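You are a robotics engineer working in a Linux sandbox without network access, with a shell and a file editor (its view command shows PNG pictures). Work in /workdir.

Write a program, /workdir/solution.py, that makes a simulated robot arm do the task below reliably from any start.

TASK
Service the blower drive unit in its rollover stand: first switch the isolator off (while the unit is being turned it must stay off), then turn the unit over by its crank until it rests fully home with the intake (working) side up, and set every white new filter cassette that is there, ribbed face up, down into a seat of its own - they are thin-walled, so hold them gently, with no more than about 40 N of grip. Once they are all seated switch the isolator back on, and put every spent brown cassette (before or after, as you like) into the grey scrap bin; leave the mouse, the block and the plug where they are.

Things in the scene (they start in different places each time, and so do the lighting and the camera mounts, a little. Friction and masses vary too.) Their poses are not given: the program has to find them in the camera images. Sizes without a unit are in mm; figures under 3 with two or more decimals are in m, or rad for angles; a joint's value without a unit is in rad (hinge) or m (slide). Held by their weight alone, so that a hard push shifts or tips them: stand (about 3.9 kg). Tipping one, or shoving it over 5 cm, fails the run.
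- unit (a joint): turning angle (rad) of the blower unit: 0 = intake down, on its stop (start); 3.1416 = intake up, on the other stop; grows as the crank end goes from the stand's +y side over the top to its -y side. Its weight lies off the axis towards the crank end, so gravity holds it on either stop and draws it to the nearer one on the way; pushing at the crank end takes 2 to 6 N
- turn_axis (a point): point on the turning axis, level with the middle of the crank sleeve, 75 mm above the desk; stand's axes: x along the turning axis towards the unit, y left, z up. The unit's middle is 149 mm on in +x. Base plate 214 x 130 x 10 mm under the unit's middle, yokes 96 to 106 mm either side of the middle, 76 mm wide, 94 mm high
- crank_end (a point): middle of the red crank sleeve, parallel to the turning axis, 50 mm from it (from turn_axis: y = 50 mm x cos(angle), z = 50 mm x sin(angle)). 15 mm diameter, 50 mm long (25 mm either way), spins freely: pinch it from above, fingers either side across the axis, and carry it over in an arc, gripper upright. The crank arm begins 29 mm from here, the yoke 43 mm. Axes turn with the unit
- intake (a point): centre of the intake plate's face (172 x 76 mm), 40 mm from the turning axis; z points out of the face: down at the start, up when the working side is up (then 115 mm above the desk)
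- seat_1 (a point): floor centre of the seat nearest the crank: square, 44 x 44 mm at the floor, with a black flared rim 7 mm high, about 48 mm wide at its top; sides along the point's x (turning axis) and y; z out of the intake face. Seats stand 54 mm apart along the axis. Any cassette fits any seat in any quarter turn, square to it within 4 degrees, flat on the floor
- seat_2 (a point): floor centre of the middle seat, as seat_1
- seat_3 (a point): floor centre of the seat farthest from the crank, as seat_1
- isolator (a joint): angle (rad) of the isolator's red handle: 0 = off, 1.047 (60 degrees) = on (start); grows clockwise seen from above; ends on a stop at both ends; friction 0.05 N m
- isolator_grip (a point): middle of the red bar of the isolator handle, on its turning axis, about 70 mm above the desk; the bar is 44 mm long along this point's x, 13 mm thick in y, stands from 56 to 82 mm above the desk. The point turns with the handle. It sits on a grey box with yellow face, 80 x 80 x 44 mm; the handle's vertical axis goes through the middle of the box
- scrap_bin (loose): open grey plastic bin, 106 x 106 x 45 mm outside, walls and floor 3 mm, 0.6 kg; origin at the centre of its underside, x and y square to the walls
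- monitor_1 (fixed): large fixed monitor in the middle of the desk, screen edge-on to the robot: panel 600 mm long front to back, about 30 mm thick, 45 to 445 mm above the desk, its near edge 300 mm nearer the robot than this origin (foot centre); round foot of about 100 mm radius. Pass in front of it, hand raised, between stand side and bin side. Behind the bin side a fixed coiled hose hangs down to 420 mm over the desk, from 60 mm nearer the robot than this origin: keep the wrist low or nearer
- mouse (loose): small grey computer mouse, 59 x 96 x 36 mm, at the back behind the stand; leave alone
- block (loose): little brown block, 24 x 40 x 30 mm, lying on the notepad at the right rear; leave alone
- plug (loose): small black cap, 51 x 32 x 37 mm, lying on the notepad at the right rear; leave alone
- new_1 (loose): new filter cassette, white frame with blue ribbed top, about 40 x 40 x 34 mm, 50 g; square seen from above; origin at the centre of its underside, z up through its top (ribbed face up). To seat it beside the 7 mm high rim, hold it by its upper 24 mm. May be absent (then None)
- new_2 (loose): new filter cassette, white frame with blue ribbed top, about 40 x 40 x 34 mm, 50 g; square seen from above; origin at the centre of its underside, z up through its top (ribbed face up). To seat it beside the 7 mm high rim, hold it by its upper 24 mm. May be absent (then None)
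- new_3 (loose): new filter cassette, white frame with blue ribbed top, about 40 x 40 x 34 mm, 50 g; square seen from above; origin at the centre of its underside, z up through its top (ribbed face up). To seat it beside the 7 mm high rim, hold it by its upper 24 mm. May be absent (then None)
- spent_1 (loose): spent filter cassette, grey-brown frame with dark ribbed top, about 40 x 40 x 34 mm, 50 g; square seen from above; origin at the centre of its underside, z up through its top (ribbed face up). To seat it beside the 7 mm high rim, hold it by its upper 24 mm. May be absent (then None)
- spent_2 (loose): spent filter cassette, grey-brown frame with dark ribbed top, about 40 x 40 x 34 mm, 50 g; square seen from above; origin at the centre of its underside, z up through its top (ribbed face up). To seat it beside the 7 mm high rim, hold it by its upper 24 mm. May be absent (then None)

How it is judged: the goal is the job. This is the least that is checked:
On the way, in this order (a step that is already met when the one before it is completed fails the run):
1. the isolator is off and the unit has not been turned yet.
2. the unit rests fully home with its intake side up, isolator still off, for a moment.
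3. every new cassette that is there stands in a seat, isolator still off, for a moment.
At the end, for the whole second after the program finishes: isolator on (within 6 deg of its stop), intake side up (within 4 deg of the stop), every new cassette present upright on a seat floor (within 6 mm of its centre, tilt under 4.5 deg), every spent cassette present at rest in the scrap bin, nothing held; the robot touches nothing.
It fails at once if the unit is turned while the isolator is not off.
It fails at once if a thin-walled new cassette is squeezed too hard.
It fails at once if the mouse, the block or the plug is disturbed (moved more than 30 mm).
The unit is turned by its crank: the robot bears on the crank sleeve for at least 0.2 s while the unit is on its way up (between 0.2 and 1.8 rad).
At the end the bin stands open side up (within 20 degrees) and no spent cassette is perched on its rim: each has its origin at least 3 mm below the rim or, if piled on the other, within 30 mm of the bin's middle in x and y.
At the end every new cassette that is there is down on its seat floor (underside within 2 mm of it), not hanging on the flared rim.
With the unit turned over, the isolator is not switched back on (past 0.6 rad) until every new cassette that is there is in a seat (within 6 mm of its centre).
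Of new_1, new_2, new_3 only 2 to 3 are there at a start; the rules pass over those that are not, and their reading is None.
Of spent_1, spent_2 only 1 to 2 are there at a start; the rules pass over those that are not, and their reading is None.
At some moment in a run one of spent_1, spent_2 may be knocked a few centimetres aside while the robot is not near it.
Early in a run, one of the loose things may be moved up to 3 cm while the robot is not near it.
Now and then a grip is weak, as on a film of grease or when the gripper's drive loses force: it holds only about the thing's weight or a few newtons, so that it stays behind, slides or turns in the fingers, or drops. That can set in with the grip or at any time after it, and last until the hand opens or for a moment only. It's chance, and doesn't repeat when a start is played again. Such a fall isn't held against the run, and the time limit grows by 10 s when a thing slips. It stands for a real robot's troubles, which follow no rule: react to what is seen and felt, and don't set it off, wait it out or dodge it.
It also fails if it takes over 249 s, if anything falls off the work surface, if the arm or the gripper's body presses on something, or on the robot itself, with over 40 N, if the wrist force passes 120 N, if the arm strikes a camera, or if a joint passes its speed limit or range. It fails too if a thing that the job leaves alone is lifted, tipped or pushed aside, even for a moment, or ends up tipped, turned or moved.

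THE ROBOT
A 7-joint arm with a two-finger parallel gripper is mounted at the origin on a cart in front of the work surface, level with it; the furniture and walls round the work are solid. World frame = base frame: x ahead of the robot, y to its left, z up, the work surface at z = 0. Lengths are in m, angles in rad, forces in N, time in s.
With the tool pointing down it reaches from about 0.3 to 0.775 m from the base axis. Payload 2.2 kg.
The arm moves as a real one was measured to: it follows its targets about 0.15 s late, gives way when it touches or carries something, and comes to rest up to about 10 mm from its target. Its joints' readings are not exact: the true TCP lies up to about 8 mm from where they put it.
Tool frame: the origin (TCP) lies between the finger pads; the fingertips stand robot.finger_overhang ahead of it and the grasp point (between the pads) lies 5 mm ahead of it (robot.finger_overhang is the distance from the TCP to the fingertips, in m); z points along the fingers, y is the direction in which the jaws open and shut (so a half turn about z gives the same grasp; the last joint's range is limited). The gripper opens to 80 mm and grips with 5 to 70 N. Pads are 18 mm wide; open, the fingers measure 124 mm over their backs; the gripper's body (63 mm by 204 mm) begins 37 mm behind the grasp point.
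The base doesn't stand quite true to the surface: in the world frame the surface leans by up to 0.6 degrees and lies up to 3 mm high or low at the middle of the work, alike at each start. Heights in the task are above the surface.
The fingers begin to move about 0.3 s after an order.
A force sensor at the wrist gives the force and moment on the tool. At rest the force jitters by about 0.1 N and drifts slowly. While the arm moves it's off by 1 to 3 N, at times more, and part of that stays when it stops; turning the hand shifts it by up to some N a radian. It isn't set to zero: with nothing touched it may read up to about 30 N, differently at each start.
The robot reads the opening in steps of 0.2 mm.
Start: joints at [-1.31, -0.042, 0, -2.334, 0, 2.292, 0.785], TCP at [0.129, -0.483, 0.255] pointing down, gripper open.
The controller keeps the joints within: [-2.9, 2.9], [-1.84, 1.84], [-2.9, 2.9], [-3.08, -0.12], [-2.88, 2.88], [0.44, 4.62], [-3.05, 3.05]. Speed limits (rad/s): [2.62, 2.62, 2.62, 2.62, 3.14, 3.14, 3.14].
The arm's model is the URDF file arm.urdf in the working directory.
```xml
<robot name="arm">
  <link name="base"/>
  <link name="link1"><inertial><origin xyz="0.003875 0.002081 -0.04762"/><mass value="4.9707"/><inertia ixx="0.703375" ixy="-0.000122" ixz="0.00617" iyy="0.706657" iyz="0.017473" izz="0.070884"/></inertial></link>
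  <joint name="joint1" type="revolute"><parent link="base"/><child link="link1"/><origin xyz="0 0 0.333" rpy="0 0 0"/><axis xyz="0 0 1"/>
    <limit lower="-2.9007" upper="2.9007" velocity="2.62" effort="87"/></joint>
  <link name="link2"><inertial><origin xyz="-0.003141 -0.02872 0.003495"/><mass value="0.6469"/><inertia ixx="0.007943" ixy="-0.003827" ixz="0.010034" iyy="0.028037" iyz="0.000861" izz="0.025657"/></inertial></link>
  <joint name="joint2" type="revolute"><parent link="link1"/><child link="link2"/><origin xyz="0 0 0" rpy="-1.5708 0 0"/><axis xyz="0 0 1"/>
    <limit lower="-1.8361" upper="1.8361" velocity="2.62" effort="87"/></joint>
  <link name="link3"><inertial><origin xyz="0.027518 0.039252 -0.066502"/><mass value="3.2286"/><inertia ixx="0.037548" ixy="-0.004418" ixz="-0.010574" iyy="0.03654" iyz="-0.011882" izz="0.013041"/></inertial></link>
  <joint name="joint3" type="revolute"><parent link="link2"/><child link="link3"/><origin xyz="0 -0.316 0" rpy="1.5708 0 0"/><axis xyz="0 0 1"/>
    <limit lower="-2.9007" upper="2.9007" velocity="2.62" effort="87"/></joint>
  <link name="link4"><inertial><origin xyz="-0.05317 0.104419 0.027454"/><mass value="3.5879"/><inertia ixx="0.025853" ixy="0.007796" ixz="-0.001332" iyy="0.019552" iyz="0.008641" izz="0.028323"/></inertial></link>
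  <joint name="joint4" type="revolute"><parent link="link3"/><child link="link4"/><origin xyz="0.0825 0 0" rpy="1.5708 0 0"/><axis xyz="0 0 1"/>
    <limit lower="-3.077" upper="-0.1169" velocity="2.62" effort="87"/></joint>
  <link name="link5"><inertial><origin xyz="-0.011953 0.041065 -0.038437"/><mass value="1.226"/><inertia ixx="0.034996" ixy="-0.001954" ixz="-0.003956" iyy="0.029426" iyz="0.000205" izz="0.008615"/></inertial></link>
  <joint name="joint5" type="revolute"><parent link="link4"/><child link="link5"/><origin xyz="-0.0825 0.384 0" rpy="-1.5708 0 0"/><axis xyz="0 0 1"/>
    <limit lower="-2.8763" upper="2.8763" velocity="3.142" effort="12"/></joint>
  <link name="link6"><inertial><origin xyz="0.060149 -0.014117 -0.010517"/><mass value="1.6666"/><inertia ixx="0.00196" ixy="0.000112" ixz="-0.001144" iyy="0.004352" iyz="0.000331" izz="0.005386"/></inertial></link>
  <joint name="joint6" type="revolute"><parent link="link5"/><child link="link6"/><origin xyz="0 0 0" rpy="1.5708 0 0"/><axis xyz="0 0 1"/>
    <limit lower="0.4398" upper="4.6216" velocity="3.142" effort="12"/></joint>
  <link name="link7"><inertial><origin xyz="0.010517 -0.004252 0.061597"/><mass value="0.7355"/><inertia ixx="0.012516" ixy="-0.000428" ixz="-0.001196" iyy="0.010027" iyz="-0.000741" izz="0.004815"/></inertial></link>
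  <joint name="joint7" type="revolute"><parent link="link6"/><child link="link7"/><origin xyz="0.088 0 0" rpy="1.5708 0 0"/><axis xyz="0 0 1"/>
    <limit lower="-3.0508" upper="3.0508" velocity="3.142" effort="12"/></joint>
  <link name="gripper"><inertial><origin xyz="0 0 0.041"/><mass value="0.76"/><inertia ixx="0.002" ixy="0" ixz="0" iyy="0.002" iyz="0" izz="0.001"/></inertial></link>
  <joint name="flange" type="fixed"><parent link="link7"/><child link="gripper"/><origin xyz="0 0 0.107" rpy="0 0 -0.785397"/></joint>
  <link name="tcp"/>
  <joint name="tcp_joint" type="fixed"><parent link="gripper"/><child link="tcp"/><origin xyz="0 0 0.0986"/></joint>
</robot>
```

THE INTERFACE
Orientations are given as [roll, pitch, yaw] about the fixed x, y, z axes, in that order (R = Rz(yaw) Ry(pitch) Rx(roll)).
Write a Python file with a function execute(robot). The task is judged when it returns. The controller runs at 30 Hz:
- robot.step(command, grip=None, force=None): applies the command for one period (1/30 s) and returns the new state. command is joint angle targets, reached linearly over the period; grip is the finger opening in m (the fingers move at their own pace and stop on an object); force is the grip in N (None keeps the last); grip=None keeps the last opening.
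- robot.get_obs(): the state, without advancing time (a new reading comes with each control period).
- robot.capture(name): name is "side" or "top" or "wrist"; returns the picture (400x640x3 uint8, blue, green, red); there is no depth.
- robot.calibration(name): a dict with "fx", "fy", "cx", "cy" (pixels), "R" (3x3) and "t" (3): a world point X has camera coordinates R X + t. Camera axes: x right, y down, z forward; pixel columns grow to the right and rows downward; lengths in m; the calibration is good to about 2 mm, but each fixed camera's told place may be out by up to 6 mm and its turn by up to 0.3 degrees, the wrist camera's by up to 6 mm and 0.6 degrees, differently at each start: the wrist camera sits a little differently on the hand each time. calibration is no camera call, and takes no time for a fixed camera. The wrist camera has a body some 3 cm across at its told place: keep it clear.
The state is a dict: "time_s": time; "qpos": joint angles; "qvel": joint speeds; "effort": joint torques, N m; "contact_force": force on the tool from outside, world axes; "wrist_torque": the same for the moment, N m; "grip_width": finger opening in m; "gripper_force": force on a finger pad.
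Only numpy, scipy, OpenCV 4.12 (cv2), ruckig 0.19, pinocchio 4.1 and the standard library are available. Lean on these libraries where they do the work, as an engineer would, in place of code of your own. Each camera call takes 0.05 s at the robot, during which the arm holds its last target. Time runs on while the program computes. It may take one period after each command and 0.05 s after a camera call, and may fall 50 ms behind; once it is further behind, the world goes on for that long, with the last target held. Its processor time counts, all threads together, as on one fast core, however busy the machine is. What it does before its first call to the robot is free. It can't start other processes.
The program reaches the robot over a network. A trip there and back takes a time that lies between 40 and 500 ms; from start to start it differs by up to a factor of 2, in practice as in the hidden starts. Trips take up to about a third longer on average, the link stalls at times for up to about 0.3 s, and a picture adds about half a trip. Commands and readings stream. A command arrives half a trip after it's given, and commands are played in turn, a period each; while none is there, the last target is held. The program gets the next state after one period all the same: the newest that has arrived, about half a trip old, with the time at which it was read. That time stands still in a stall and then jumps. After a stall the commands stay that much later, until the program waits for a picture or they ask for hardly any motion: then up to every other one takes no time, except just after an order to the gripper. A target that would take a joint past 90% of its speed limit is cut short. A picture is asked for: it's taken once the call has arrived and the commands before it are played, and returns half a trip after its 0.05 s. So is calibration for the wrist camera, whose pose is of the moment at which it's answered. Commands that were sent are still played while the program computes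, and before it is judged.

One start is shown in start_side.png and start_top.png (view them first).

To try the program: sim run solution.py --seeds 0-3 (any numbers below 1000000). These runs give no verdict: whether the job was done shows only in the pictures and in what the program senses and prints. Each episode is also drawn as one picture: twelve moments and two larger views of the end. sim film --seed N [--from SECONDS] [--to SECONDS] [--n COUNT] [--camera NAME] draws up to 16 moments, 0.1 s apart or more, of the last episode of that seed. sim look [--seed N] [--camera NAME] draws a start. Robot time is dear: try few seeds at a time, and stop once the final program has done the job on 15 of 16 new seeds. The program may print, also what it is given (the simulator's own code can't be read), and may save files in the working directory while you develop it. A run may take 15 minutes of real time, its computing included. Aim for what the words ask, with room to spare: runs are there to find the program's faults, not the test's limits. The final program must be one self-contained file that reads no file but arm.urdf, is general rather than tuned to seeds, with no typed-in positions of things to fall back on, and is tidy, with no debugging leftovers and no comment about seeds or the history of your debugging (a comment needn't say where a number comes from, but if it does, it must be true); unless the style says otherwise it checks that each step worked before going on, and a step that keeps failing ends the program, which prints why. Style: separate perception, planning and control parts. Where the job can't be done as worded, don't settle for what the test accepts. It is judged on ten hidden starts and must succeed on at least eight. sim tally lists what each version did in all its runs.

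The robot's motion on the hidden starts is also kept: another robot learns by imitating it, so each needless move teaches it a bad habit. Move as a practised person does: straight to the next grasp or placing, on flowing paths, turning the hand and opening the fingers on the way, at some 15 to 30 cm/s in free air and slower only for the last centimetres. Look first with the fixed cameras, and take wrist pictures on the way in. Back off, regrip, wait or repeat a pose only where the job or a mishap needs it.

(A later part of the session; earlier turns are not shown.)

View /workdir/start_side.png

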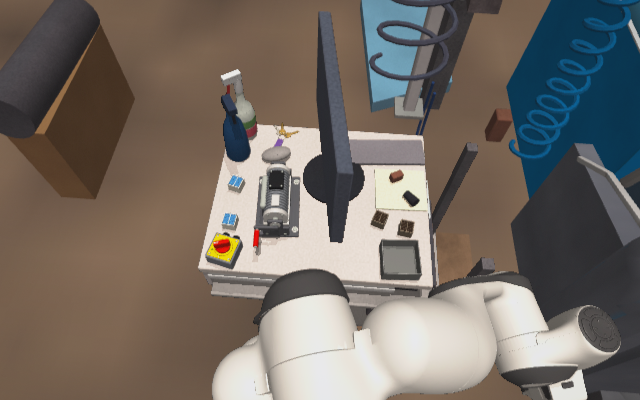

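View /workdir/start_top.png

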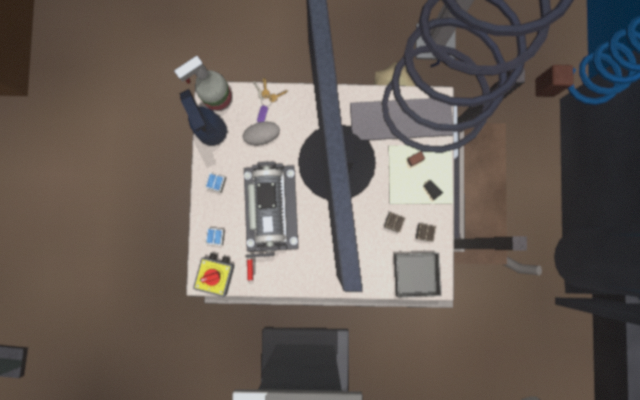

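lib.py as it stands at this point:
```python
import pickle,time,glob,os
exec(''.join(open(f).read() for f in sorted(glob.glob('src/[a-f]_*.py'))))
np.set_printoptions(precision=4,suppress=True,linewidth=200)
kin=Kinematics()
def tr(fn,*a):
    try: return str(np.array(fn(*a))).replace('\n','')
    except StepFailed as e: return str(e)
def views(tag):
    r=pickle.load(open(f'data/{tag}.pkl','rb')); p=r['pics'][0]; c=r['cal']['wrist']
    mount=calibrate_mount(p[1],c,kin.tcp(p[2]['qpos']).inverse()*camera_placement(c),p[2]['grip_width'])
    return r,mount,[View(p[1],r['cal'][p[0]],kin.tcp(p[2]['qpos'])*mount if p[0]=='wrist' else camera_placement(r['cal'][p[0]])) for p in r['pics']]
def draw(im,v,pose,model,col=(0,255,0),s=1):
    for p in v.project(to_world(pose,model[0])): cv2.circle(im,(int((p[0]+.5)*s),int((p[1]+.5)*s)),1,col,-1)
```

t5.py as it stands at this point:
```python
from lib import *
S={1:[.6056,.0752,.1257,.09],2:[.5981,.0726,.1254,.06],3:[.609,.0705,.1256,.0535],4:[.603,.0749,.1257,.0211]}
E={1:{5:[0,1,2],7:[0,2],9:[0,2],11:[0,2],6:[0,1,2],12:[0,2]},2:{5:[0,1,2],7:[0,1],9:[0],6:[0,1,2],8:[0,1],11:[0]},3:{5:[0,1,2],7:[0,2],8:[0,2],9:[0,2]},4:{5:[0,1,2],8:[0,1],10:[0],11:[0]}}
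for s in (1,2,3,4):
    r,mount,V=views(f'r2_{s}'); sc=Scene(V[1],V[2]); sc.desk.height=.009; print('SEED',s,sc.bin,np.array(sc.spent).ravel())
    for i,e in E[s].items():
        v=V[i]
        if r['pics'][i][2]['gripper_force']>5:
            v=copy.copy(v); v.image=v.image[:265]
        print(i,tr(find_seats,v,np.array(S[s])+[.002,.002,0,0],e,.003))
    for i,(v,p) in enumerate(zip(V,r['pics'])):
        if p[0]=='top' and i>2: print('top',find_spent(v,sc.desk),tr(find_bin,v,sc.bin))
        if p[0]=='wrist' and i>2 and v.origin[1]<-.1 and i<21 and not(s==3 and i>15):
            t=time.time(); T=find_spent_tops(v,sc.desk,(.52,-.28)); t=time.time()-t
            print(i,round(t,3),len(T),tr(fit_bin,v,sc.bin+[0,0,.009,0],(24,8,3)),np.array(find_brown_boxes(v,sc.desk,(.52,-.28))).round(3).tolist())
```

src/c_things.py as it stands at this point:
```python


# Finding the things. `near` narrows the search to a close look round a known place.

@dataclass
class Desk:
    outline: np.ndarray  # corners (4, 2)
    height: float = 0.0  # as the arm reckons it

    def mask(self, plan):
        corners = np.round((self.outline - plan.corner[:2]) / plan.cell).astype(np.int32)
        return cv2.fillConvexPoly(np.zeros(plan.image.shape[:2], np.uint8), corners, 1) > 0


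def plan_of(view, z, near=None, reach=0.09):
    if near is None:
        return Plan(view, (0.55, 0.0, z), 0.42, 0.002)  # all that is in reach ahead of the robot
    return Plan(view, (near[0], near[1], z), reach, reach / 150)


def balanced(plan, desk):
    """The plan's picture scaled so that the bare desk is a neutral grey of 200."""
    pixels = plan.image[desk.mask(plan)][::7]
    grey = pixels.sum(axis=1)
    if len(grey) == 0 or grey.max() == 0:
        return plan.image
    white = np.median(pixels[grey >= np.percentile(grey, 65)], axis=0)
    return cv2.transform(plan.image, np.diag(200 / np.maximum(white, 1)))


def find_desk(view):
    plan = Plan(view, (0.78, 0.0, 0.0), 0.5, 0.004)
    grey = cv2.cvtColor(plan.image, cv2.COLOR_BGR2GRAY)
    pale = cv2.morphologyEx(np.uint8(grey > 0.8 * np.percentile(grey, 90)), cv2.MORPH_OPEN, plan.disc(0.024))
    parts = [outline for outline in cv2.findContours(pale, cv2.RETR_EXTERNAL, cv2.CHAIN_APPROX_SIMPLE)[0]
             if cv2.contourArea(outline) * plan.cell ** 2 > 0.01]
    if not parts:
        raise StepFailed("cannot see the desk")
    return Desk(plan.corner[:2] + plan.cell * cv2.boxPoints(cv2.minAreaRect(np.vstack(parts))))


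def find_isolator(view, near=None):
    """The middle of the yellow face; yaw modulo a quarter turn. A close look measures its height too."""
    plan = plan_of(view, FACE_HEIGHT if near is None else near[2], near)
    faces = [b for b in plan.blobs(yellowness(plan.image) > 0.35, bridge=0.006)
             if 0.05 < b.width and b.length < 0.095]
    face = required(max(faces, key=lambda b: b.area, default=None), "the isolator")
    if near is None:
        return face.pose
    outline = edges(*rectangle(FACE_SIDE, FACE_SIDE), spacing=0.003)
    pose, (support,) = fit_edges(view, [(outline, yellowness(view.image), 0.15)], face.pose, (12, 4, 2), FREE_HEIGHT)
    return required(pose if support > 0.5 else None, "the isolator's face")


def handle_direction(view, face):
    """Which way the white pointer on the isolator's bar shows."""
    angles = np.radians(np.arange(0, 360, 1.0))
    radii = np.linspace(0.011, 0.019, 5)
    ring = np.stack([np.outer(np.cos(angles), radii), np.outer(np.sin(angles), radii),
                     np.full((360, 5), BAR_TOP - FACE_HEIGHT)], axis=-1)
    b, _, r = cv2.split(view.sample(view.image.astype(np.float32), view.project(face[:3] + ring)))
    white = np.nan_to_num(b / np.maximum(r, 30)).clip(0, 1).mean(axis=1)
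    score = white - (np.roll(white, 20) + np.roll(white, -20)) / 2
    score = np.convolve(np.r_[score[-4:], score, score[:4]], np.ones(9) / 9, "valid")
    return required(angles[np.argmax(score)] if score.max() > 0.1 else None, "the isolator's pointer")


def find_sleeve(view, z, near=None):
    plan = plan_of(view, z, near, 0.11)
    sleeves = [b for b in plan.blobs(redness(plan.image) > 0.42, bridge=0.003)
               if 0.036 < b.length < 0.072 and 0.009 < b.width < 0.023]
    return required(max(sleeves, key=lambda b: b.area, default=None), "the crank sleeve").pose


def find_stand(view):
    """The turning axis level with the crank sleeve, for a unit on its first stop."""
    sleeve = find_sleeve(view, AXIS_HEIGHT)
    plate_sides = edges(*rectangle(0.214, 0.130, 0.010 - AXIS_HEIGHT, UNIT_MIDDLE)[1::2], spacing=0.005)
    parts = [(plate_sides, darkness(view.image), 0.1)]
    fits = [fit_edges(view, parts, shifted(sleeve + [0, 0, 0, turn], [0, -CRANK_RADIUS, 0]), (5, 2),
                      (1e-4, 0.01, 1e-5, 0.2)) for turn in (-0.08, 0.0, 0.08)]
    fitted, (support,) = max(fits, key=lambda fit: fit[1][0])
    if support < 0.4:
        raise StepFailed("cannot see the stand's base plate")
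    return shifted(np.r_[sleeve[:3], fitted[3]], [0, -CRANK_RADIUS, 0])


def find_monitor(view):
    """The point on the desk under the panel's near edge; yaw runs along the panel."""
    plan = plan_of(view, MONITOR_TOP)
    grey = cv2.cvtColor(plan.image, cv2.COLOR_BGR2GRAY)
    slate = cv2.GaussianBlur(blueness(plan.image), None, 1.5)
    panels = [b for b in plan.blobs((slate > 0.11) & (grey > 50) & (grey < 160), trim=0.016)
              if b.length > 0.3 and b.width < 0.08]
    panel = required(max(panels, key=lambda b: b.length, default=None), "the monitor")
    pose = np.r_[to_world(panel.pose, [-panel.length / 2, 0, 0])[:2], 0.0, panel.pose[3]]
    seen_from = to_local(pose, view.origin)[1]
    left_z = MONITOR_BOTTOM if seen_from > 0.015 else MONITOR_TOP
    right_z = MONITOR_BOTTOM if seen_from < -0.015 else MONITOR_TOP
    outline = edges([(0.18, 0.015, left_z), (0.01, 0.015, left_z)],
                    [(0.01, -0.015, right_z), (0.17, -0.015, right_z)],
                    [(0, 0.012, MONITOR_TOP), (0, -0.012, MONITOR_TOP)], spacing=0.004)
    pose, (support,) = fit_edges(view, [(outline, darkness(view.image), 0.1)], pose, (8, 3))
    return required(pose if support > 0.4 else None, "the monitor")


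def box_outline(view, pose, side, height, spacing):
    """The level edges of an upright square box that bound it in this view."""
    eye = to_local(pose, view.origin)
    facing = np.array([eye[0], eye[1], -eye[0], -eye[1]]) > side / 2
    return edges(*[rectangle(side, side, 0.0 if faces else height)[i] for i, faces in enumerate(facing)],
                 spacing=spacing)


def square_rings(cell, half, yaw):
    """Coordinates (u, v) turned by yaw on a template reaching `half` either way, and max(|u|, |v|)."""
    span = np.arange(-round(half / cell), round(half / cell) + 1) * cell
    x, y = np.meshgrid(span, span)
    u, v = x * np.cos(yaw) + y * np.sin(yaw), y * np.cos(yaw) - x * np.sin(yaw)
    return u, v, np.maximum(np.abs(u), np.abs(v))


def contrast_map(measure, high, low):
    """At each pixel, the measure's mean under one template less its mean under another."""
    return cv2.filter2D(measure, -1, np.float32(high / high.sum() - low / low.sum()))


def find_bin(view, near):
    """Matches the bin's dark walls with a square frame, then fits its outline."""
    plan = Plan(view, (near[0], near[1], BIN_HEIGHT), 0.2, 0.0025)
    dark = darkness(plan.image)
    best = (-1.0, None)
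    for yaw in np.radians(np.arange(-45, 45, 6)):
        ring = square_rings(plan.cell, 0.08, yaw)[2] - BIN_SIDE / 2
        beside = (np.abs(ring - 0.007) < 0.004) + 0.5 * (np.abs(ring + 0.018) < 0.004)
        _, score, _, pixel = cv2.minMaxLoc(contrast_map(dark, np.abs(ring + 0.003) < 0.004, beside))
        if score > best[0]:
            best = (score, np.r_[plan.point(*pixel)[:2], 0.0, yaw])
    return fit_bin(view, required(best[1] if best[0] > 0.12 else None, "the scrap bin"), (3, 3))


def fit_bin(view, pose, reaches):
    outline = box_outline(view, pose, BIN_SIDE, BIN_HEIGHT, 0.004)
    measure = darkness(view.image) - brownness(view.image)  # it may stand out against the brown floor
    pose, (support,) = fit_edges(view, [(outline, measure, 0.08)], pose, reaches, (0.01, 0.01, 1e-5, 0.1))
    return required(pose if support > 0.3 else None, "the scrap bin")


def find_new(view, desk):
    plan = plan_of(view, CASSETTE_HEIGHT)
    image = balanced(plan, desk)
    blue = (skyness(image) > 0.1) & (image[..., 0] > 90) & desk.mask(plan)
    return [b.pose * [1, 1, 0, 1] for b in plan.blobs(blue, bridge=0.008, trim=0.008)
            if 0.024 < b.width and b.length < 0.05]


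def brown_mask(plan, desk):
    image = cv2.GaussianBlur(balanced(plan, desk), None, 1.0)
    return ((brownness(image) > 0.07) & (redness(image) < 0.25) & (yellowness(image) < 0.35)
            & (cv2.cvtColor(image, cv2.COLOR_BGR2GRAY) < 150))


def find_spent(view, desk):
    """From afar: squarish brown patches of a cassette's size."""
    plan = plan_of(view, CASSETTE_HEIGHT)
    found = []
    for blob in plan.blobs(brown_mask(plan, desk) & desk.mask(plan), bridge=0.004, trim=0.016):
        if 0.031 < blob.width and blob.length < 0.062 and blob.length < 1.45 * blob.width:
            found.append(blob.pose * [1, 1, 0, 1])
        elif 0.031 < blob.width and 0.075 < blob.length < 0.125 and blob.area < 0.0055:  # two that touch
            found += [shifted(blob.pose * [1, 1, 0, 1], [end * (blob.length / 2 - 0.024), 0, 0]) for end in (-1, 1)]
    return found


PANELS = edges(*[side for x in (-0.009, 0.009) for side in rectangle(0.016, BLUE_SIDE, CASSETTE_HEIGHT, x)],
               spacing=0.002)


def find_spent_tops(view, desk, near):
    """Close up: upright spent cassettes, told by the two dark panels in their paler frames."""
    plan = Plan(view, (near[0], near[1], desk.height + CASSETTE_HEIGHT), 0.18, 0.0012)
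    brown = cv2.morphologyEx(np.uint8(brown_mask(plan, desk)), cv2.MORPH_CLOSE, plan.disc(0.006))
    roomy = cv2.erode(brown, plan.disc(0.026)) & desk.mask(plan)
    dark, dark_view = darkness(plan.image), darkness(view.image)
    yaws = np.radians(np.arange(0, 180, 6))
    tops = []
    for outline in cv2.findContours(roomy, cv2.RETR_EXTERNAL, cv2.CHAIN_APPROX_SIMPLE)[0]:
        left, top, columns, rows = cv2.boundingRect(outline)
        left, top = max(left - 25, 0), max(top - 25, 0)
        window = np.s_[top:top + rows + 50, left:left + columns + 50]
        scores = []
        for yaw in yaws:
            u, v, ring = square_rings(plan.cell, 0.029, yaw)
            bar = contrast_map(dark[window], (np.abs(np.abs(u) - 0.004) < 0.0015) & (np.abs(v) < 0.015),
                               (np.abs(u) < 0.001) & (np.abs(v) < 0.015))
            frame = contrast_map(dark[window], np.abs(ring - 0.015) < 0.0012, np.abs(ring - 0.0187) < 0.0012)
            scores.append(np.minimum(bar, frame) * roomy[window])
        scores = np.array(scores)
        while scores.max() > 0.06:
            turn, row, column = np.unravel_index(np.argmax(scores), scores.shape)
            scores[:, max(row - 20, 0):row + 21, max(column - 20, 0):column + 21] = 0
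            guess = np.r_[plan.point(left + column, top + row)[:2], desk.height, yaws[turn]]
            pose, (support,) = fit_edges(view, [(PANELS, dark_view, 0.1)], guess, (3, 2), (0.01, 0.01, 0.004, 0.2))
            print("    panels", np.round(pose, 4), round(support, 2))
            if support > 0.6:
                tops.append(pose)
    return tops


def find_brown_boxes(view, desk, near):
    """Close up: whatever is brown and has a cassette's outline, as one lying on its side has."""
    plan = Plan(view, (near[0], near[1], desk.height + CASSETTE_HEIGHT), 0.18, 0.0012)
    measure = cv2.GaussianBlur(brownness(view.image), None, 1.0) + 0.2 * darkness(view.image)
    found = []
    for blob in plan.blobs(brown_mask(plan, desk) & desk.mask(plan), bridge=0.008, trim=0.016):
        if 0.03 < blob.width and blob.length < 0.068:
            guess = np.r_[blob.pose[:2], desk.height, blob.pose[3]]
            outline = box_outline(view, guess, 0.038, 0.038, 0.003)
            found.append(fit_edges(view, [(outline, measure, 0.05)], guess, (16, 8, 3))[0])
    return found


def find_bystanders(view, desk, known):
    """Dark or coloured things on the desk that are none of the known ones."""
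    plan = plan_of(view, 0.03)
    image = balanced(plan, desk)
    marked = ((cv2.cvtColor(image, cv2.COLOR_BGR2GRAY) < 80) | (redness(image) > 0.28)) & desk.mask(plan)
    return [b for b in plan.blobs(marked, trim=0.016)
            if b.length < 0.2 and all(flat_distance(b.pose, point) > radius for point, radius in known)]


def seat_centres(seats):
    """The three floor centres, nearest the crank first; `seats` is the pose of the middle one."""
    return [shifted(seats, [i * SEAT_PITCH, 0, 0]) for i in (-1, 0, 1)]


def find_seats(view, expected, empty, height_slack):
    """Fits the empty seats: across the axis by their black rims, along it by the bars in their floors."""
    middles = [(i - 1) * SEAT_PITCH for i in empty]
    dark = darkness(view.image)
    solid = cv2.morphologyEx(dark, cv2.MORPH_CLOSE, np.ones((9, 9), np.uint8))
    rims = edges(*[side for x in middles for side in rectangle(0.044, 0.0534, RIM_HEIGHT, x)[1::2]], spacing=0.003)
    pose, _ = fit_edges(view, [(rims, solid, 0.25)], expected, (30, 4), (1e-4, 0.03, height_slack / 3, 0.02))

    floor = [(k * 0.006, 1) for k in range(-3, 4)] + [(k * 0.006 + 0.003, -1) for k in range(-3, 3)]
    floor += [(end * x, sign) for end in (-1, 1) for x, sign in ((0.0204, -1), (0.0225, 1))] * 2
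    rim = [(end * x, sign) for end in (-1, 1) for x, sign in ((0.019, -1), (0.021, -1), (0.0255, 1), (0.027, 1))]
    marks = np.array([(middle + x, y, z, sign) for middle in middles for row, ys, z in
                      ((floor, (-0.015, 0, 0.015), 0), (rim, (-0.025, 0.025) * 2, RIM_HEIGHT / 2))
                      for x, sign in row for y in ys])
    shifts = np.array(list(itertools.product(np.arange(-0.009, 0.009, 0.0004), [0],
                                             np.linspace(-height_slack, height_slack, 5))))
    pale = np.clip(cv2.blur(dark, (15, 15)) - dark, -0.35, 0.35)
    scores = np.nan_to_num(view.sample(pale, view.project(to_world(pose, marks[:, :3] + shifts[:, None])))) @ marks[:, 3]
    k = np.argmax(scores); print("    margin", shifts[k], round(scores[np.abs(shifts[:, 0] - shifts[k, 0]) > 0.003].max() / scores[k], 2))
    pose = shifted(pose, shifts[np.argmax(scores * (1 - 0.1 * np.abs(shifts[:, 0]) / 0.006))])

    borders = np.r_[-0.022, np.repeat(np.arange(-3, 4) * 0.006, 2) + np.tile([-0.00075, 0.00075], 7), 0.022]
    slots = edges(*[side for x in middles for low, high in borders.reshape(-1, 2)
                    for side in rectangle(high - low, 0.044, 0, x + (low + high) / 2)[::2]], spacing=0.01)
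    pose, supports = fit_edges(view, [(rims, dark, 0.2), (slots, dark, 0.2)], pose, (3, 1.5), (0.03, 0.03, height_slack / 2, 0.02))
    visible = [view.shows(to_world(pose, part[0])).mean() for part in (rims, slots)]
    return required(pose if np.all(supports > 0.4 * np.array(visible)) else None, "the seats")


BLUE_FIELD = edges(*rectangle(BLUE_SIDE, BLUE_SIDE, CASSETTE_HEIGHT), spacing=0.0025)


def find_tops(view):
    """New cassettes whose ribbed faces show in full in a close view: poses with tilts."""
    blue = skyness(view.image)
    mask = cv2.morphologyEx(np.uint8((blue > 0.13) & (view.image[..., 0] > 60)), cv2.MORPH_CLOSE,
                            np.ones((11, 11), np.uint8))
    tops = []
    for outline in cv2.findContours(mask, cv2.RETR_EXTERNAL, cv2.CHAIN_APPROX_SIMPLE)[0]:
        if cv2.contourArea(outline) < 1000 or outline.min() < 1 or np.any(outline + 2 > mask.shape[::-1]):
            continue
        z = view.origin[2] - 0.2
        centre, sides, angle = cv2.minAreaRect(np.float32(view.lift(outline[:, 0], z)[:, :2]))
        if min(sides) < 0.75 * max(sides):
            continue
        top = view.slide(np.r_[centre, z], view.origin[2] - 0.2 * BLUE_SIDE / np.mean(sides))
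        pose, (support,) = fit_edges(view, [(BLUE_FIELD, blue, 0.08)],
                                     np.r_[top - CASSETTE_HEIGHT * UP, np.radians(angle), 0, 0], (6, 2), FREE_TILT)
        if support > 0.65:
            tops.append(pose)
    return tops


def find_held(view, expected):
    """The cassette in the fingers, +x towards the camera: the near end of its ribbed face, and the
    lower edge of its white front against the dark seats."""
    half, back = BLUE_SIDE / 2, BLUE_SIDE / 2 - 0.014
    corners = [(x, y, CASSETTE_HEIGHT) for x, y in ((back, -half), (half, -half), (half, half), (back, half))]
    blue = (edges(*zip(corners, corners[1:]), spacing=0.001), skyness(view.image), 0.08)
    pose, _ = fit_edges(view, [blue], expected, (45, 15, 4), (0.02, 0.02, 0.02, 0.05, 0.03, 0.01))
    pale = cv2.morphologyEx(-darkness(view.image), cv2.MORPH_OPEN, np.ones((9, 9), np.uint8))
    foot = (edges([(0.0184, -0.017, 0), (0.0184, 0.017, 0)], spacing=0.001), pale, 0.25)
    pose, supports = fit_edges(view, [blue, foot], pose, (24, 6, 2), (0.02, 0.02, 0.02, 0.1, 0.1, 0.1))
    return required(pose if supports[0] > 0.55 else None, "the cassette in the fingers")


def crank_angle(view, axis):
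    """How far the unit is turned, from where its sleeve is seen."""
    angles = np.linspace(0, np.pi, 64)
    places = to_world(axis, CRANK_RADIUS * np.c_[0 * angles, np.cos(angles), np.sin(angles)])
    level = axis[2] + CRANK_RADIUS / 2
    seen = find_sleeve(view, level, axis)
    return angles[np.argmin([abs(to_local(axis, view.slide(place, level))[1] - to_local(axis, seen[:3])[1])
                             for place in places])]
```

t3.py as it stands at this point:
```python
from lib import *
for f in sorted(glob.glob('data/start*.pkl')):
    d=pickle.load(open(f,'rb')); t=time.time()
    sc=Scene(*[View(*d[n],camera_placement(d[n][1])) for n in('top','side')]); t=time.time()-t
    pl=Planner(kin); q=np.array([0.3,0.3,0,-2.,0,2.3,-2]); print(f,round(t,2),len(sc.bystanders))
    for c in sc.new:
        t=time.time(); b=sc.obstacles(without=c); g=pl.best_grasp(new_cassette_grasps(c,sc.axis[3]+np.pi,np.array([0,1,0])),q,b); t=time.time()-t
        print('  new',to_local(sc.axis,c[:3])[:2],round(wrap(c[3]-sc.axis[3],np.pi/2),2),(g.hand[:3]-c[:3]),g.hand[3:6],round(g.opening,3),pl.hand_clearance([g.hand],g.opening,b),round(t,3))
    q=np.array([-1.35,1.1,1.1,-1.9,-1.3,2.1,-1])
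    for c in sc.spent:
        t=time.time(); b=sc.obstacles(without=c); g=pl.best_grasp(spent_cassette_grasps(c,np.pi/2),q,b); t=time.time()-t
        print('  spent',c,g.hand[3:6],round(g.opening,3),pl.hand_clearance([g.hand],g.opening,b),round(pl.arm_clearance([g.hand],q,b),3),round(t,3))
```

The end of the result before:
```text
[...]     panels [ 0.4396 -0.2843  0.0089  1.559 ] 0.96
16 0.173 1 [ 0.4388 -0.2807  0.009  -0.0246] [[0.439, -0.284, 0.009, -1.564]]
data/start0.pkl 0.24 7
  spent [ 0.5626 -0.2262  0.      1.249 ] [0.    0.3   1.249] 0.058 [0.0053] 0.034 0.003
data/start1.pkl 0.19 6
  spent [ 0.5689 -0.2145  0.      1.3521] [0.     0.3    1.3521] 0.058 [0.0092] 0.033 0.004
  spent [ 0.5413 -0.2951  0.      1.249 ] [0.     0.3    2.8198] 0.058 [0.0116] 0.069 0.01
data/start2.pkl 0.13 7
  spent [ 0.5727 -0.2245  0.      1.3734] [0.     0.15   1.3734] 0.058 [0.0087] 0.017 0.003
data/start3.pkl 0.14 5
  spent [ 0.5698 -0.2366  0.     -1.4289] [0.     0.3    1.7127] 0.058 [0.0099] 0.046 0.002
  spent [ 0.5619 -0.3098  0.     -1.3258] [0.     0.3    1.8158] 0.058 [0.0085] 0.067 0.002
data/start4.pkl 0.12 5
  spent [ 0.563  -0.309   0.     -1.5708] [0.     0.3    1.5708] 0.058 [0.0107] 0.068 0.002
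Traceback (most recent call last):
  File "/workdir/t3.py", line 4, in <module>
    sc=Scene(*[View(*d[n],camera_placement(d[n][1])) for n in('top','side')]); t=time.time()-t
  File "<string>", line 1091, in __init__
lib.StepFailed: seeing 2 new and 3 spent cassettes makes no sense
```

```bash
cd /workdir; python - <<'E'
def rep(a,b):
    global s
    assert a in s,a
    s=s.replace(a,b)
s=open('src/c_things.py').read()
rep('''    k = np.argmax(scores); print("    margin", shifts[k], round(scores[np.abs(shifts[:, 0] - shifts[k, 0]) > 0.003].max() / scores[k], 2))\n''','')
a=s.index("def find_spent_tops("); b=s.index("def find_brown_boxes(")
s=s[:a]+'''def find_spent_tops(view, desk, near):
    """Close up: upright spent cassettes, told by the two dark panels in their paler frames."""
    plan = Plan(view, (near[0], near[1], desk.height + CASSETTE_HEIGHT), 0.18, 0.0012)
    brown = cv2.morphologyEx(np.uint8(brown_mask(plan, desk)), cv2.MORPH_CLOSE, plan.disc(0.006))
    rows, columns = np.nonzero(cv2.erode(brown, plan.disc(0.028)) & desk.mask(plan))
    middles = np.c_[columns, rows][(rows + columns) % 2 == 0][:4000]
    if len(middles) == 0:
        return []
    # Contrast between the panels and the bar, and between the panels and the frame, at each place and yaw.
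    dark, yaws = darkness(plan.image), np.radians(np.arange(0, 180, 7.5))
    along = (-0.012, -0.004, 0.004, 0.012)
    marks = [[(x, y) for x in (-0.0045, 0.0045) for y in along], [(0, y) for y in along],
             *[[p for end in (-r, r) for t in along for p in ((end, t), (t, end))] for r in (0.0148, 0.0187)]]
    scores = []
    for yaw in yaws:
        level = [view.sample(dark, middles[:, None] + np.array(m) @ turn_z(yaw)[:2, :2].T / plan.cell).mean(axis=1)
                 for m in marks]
        scores.append(np.nan_to_num(np.minimum(level[0] - level[1], level[2] - level[3])))
    scores, parts, tops = np.array(scores), [(PANELS, darkness(view.image), 0.1)], []
    for _ in range(6):
        turn, index = np.unravel_index(np.argmax(scores), scores.shape)
        if scores[turn, index] < 0.06:
            break
        place = plan.point(*middles[index])[:2]
        pose, (support,) = max((fit_edges(view, parts, np.r_[place, desk.height, yaws[turn] + quarter], (4, 2),
                                          (0.01, 0.01, 0.001, 0.2)) for quarter in (0, np.pi / 2)),
                               key=lambda fit: fit[1][0])
        print("    panels", np.round(pose, 4), round(support, 2), scores[turn, index])
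        if support > 0.65:
            tops.append(pose)
        scores[:, np.linalg.norm(middles - middles[index], axis=1) * plan.cell < (0.033 if support > 0.65 else 0.004)] = 0
    return tops


'''+s[b:]
a=s.index("def square_rings("); b=s.index("def fit_bin(")
s=s[:a]+'''def find_bin(view, near):
    """Matches the bin's dark walls with a square frame, then fits its outline."""
    plan = Plan(view, (near[0], near[1], BIN_HEIGHT), 0.2, 0.0025)
    dark = darkness(plan.image)
    x, y = np.meshgrid(*[np.arange(-32, 33) * plan.cell] * 2)
    best = (-1.0, None)
    for yaw in np.radians(np.arange(-45, 45, 6)):
        ring = np.abs(np.dstack([x, y]) @ turn_z(yaw)[:2, :2]).max(axis=2) - BIN_SIDE / 2
        walls = np.abs(ring + 0.003) < 0.004
        beside = (np.abs(ring - 0.007) < 0.004) + 0.5 * (np.abs(ring + 0.018) < 0.004)
        match = cv2.filter2D(dark, -1, np.float32(walls / walls.sum() - beside / beside.sum()))
        _, score, _, pixel = cv2.minMaxLoc(match)
        if score > best[0]:
            best = (score, np.r_[plan.point(*pixel)[:2], 0.0, yaw])
    return fit_bin(view, required(best[1] if best[0] > 0.12 else None, "the scrap bin"), (3, 3))


'''+s[b:]
open('src/c_things.py','w').write(s)
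E
cat > t5.py <<'E'
from lib import *
for f in sorted(glob.glob('data/start*.pkl')):
    d=pickle.load(open(f,'rb')); v=[View(*d[n],camera_placement(d[n][1])) for n in('top','side')]; desk=find_desk(v[0])
    print([np.array(find_spent(x,desk))[:,:2].round(3).tolist() for x in v])
for s in (1,2,3,4):
    r,mount,V=views(f'r2_{s}'); sc=Scene(V[1],V[2]); sc.desk.height=.009; print('SEED',s,find_isolator(V[3],sc.isolator)-sc.isolator)
    for i,(v,p) in enumerate(zip(V,r['pics'])):
        if p[0]=='wrist' and i>2 and v.origin[1]<-.1 and i<21 and not(s==3 and i>15):
            t=time.time(); T=find_spent_tops(v,sc.desk,(.52,-.28)); t=time.time()-t
            print(i,round(t,3),len(T))
E
python t5.py
```

```text
[[[0.563, -0.226]], [[0.546, -0.221]]]
[[[0.569, -0.215], [0.541, -0.295]], [[0.566, -0.226], [0.538, -0.306]]]
[[[0.573, -0.225]], [[0.568, -0.216]]]
[[[0.57, -0.237], [0.562, -0.31]], [[0.566, -0.234], [0.558, -0.307]]]
[[[0.563, -0.309]], [[0.56, -0.311]]]
[[[0.546, -0.31]], [[0.756, 0.128], [0.765, 0.089], [0.54, -0.31]]]
[[[0.542, -0.223], [0.572, -0.308]], [[0.541, -0.216], [0.569, -0.303]]]
[[[0.557, -0.232], [0.566, -0.313]], [[0.549, -0.229], [0.559, -0.31]]]
SEED 1 [ 0.0097 -0.0062  0.0085  0.0039]
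    panels [ 0.5765 -0.231   0.009   1.3947] 0.9 0.31563282
    panels [ 0.537  -0.268   0.0085  1.9525] 1.0 0.25711155
    panels [ 0.6412 -0.3292  0.009   1.3033] 0.07 0.078103065
    panels [ 0.6433 -0.3234  0.009   1.551 ] 0.08 0.06970453
    panels [ 0.6522 -0.3196  0.009   2.9596] 0.13 0.06343031
16 0.088 2
    panels [ 0.537  -0.2686  0.0083  1.9473] 0.9 0.3869624
    panels [ 0.4547 -0.2671  0.0092  1.4783] 1.0 0.38448906
    panels [ 0.6444 -0.3337  0.0091  1.5289] 0.1 0.07148743
    panels [ 0.6554 -0.3266  0.0088  1.1907] 0.2 0.06632519
    panels [ 0.6488 -0.3293  0.0091  1.6014] 0.13 0.06562996
17 0.091 2
    panels [ 0.4513 -0.3109  0.01   -0.0247] 1.0 0.48646212
    panels [ 0.4547 -0.2671  0.0092  1.4777] 1.0 0.37513208
    panels [ 0.6447 -0.336   0.009   0.0939] 0.12 0.071712494
    panels [ 0.6549 -0.3272  0.0087  1.1187] 0.2 0.06553984
    panels [ 0.6487 -0.333   0.0088  0.0085] 0.11 0.060212612
18 0.092 2
    panels [ 0.4512 -0.3109  0.0099 -0.0221] 1.0 0.49479008
    panels [ 0.4547 -0.2671  0.0092  1.4789] 1.0 0.38456345
    panels [ 0.6378 -0.3304  0.0089  0.071 ] 0.12 0.07750368
    panels [ 0.6409 -0.3257  0.0092  2.9133] 0.15 0.06968641
19 0.083 2
    panels [ 0.4507 -0.3114  0.0102 -0.0263] 1.0 0.5099716
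    panels [ 0.4543 -0.2674  0.0094  1.4764] 1.0 0.35534477
    panels [ 0.6425 -0.3185  0.0089  1.161 ] 0.23 0.06363678
20 0.062 2
SEED 2 [ 0.001  -0.001   0.0082 -1.5665]
    panels [ 0.6031 -0.2622  0.0085  1.9011] 0.81 0.55983686
15 0.039 1
    panels [ 0.4552 -0.3052  0.0089  1.6773] 1.0 0.5556197
16 0.031 1
SEED 3 [0.0053 0.0053 0.0083 1.5142]
    panels [ 0.5751 -0.2243  0.0094  1.6743] 0.92 0.40690517
    panels [ 0.5367 -0.2676  0.0104  0.9631] 0.87 0.3520522
13 0.049 2
    panels [ 0.5357 -0.2677  0.0093  0.9568] 0.84 0.4382763
    panels [ 0.465  -0.3066  0.0096  1.5891] 1.0 0.38593674
14 0.051 2
    panels [ 0.5344 -0.2683  0.0101  0.9631] 0.95 0.56635904
    panels [ 0.4646 -0.3064  0.0089  1.5979] 0.89 0.3436618
15 0.053 2
SEED 4 [ 0.0091 -0.0009  0.0083  0.0104]
    panels [ 0.5729 -0.32    0.0114  1.5765] 0.95 0.4101472
15 0.042 1
    panels [ 0.4396 -0.2843  0.009   1.5591] 0.96 0.3672037
16 0.037 1
```

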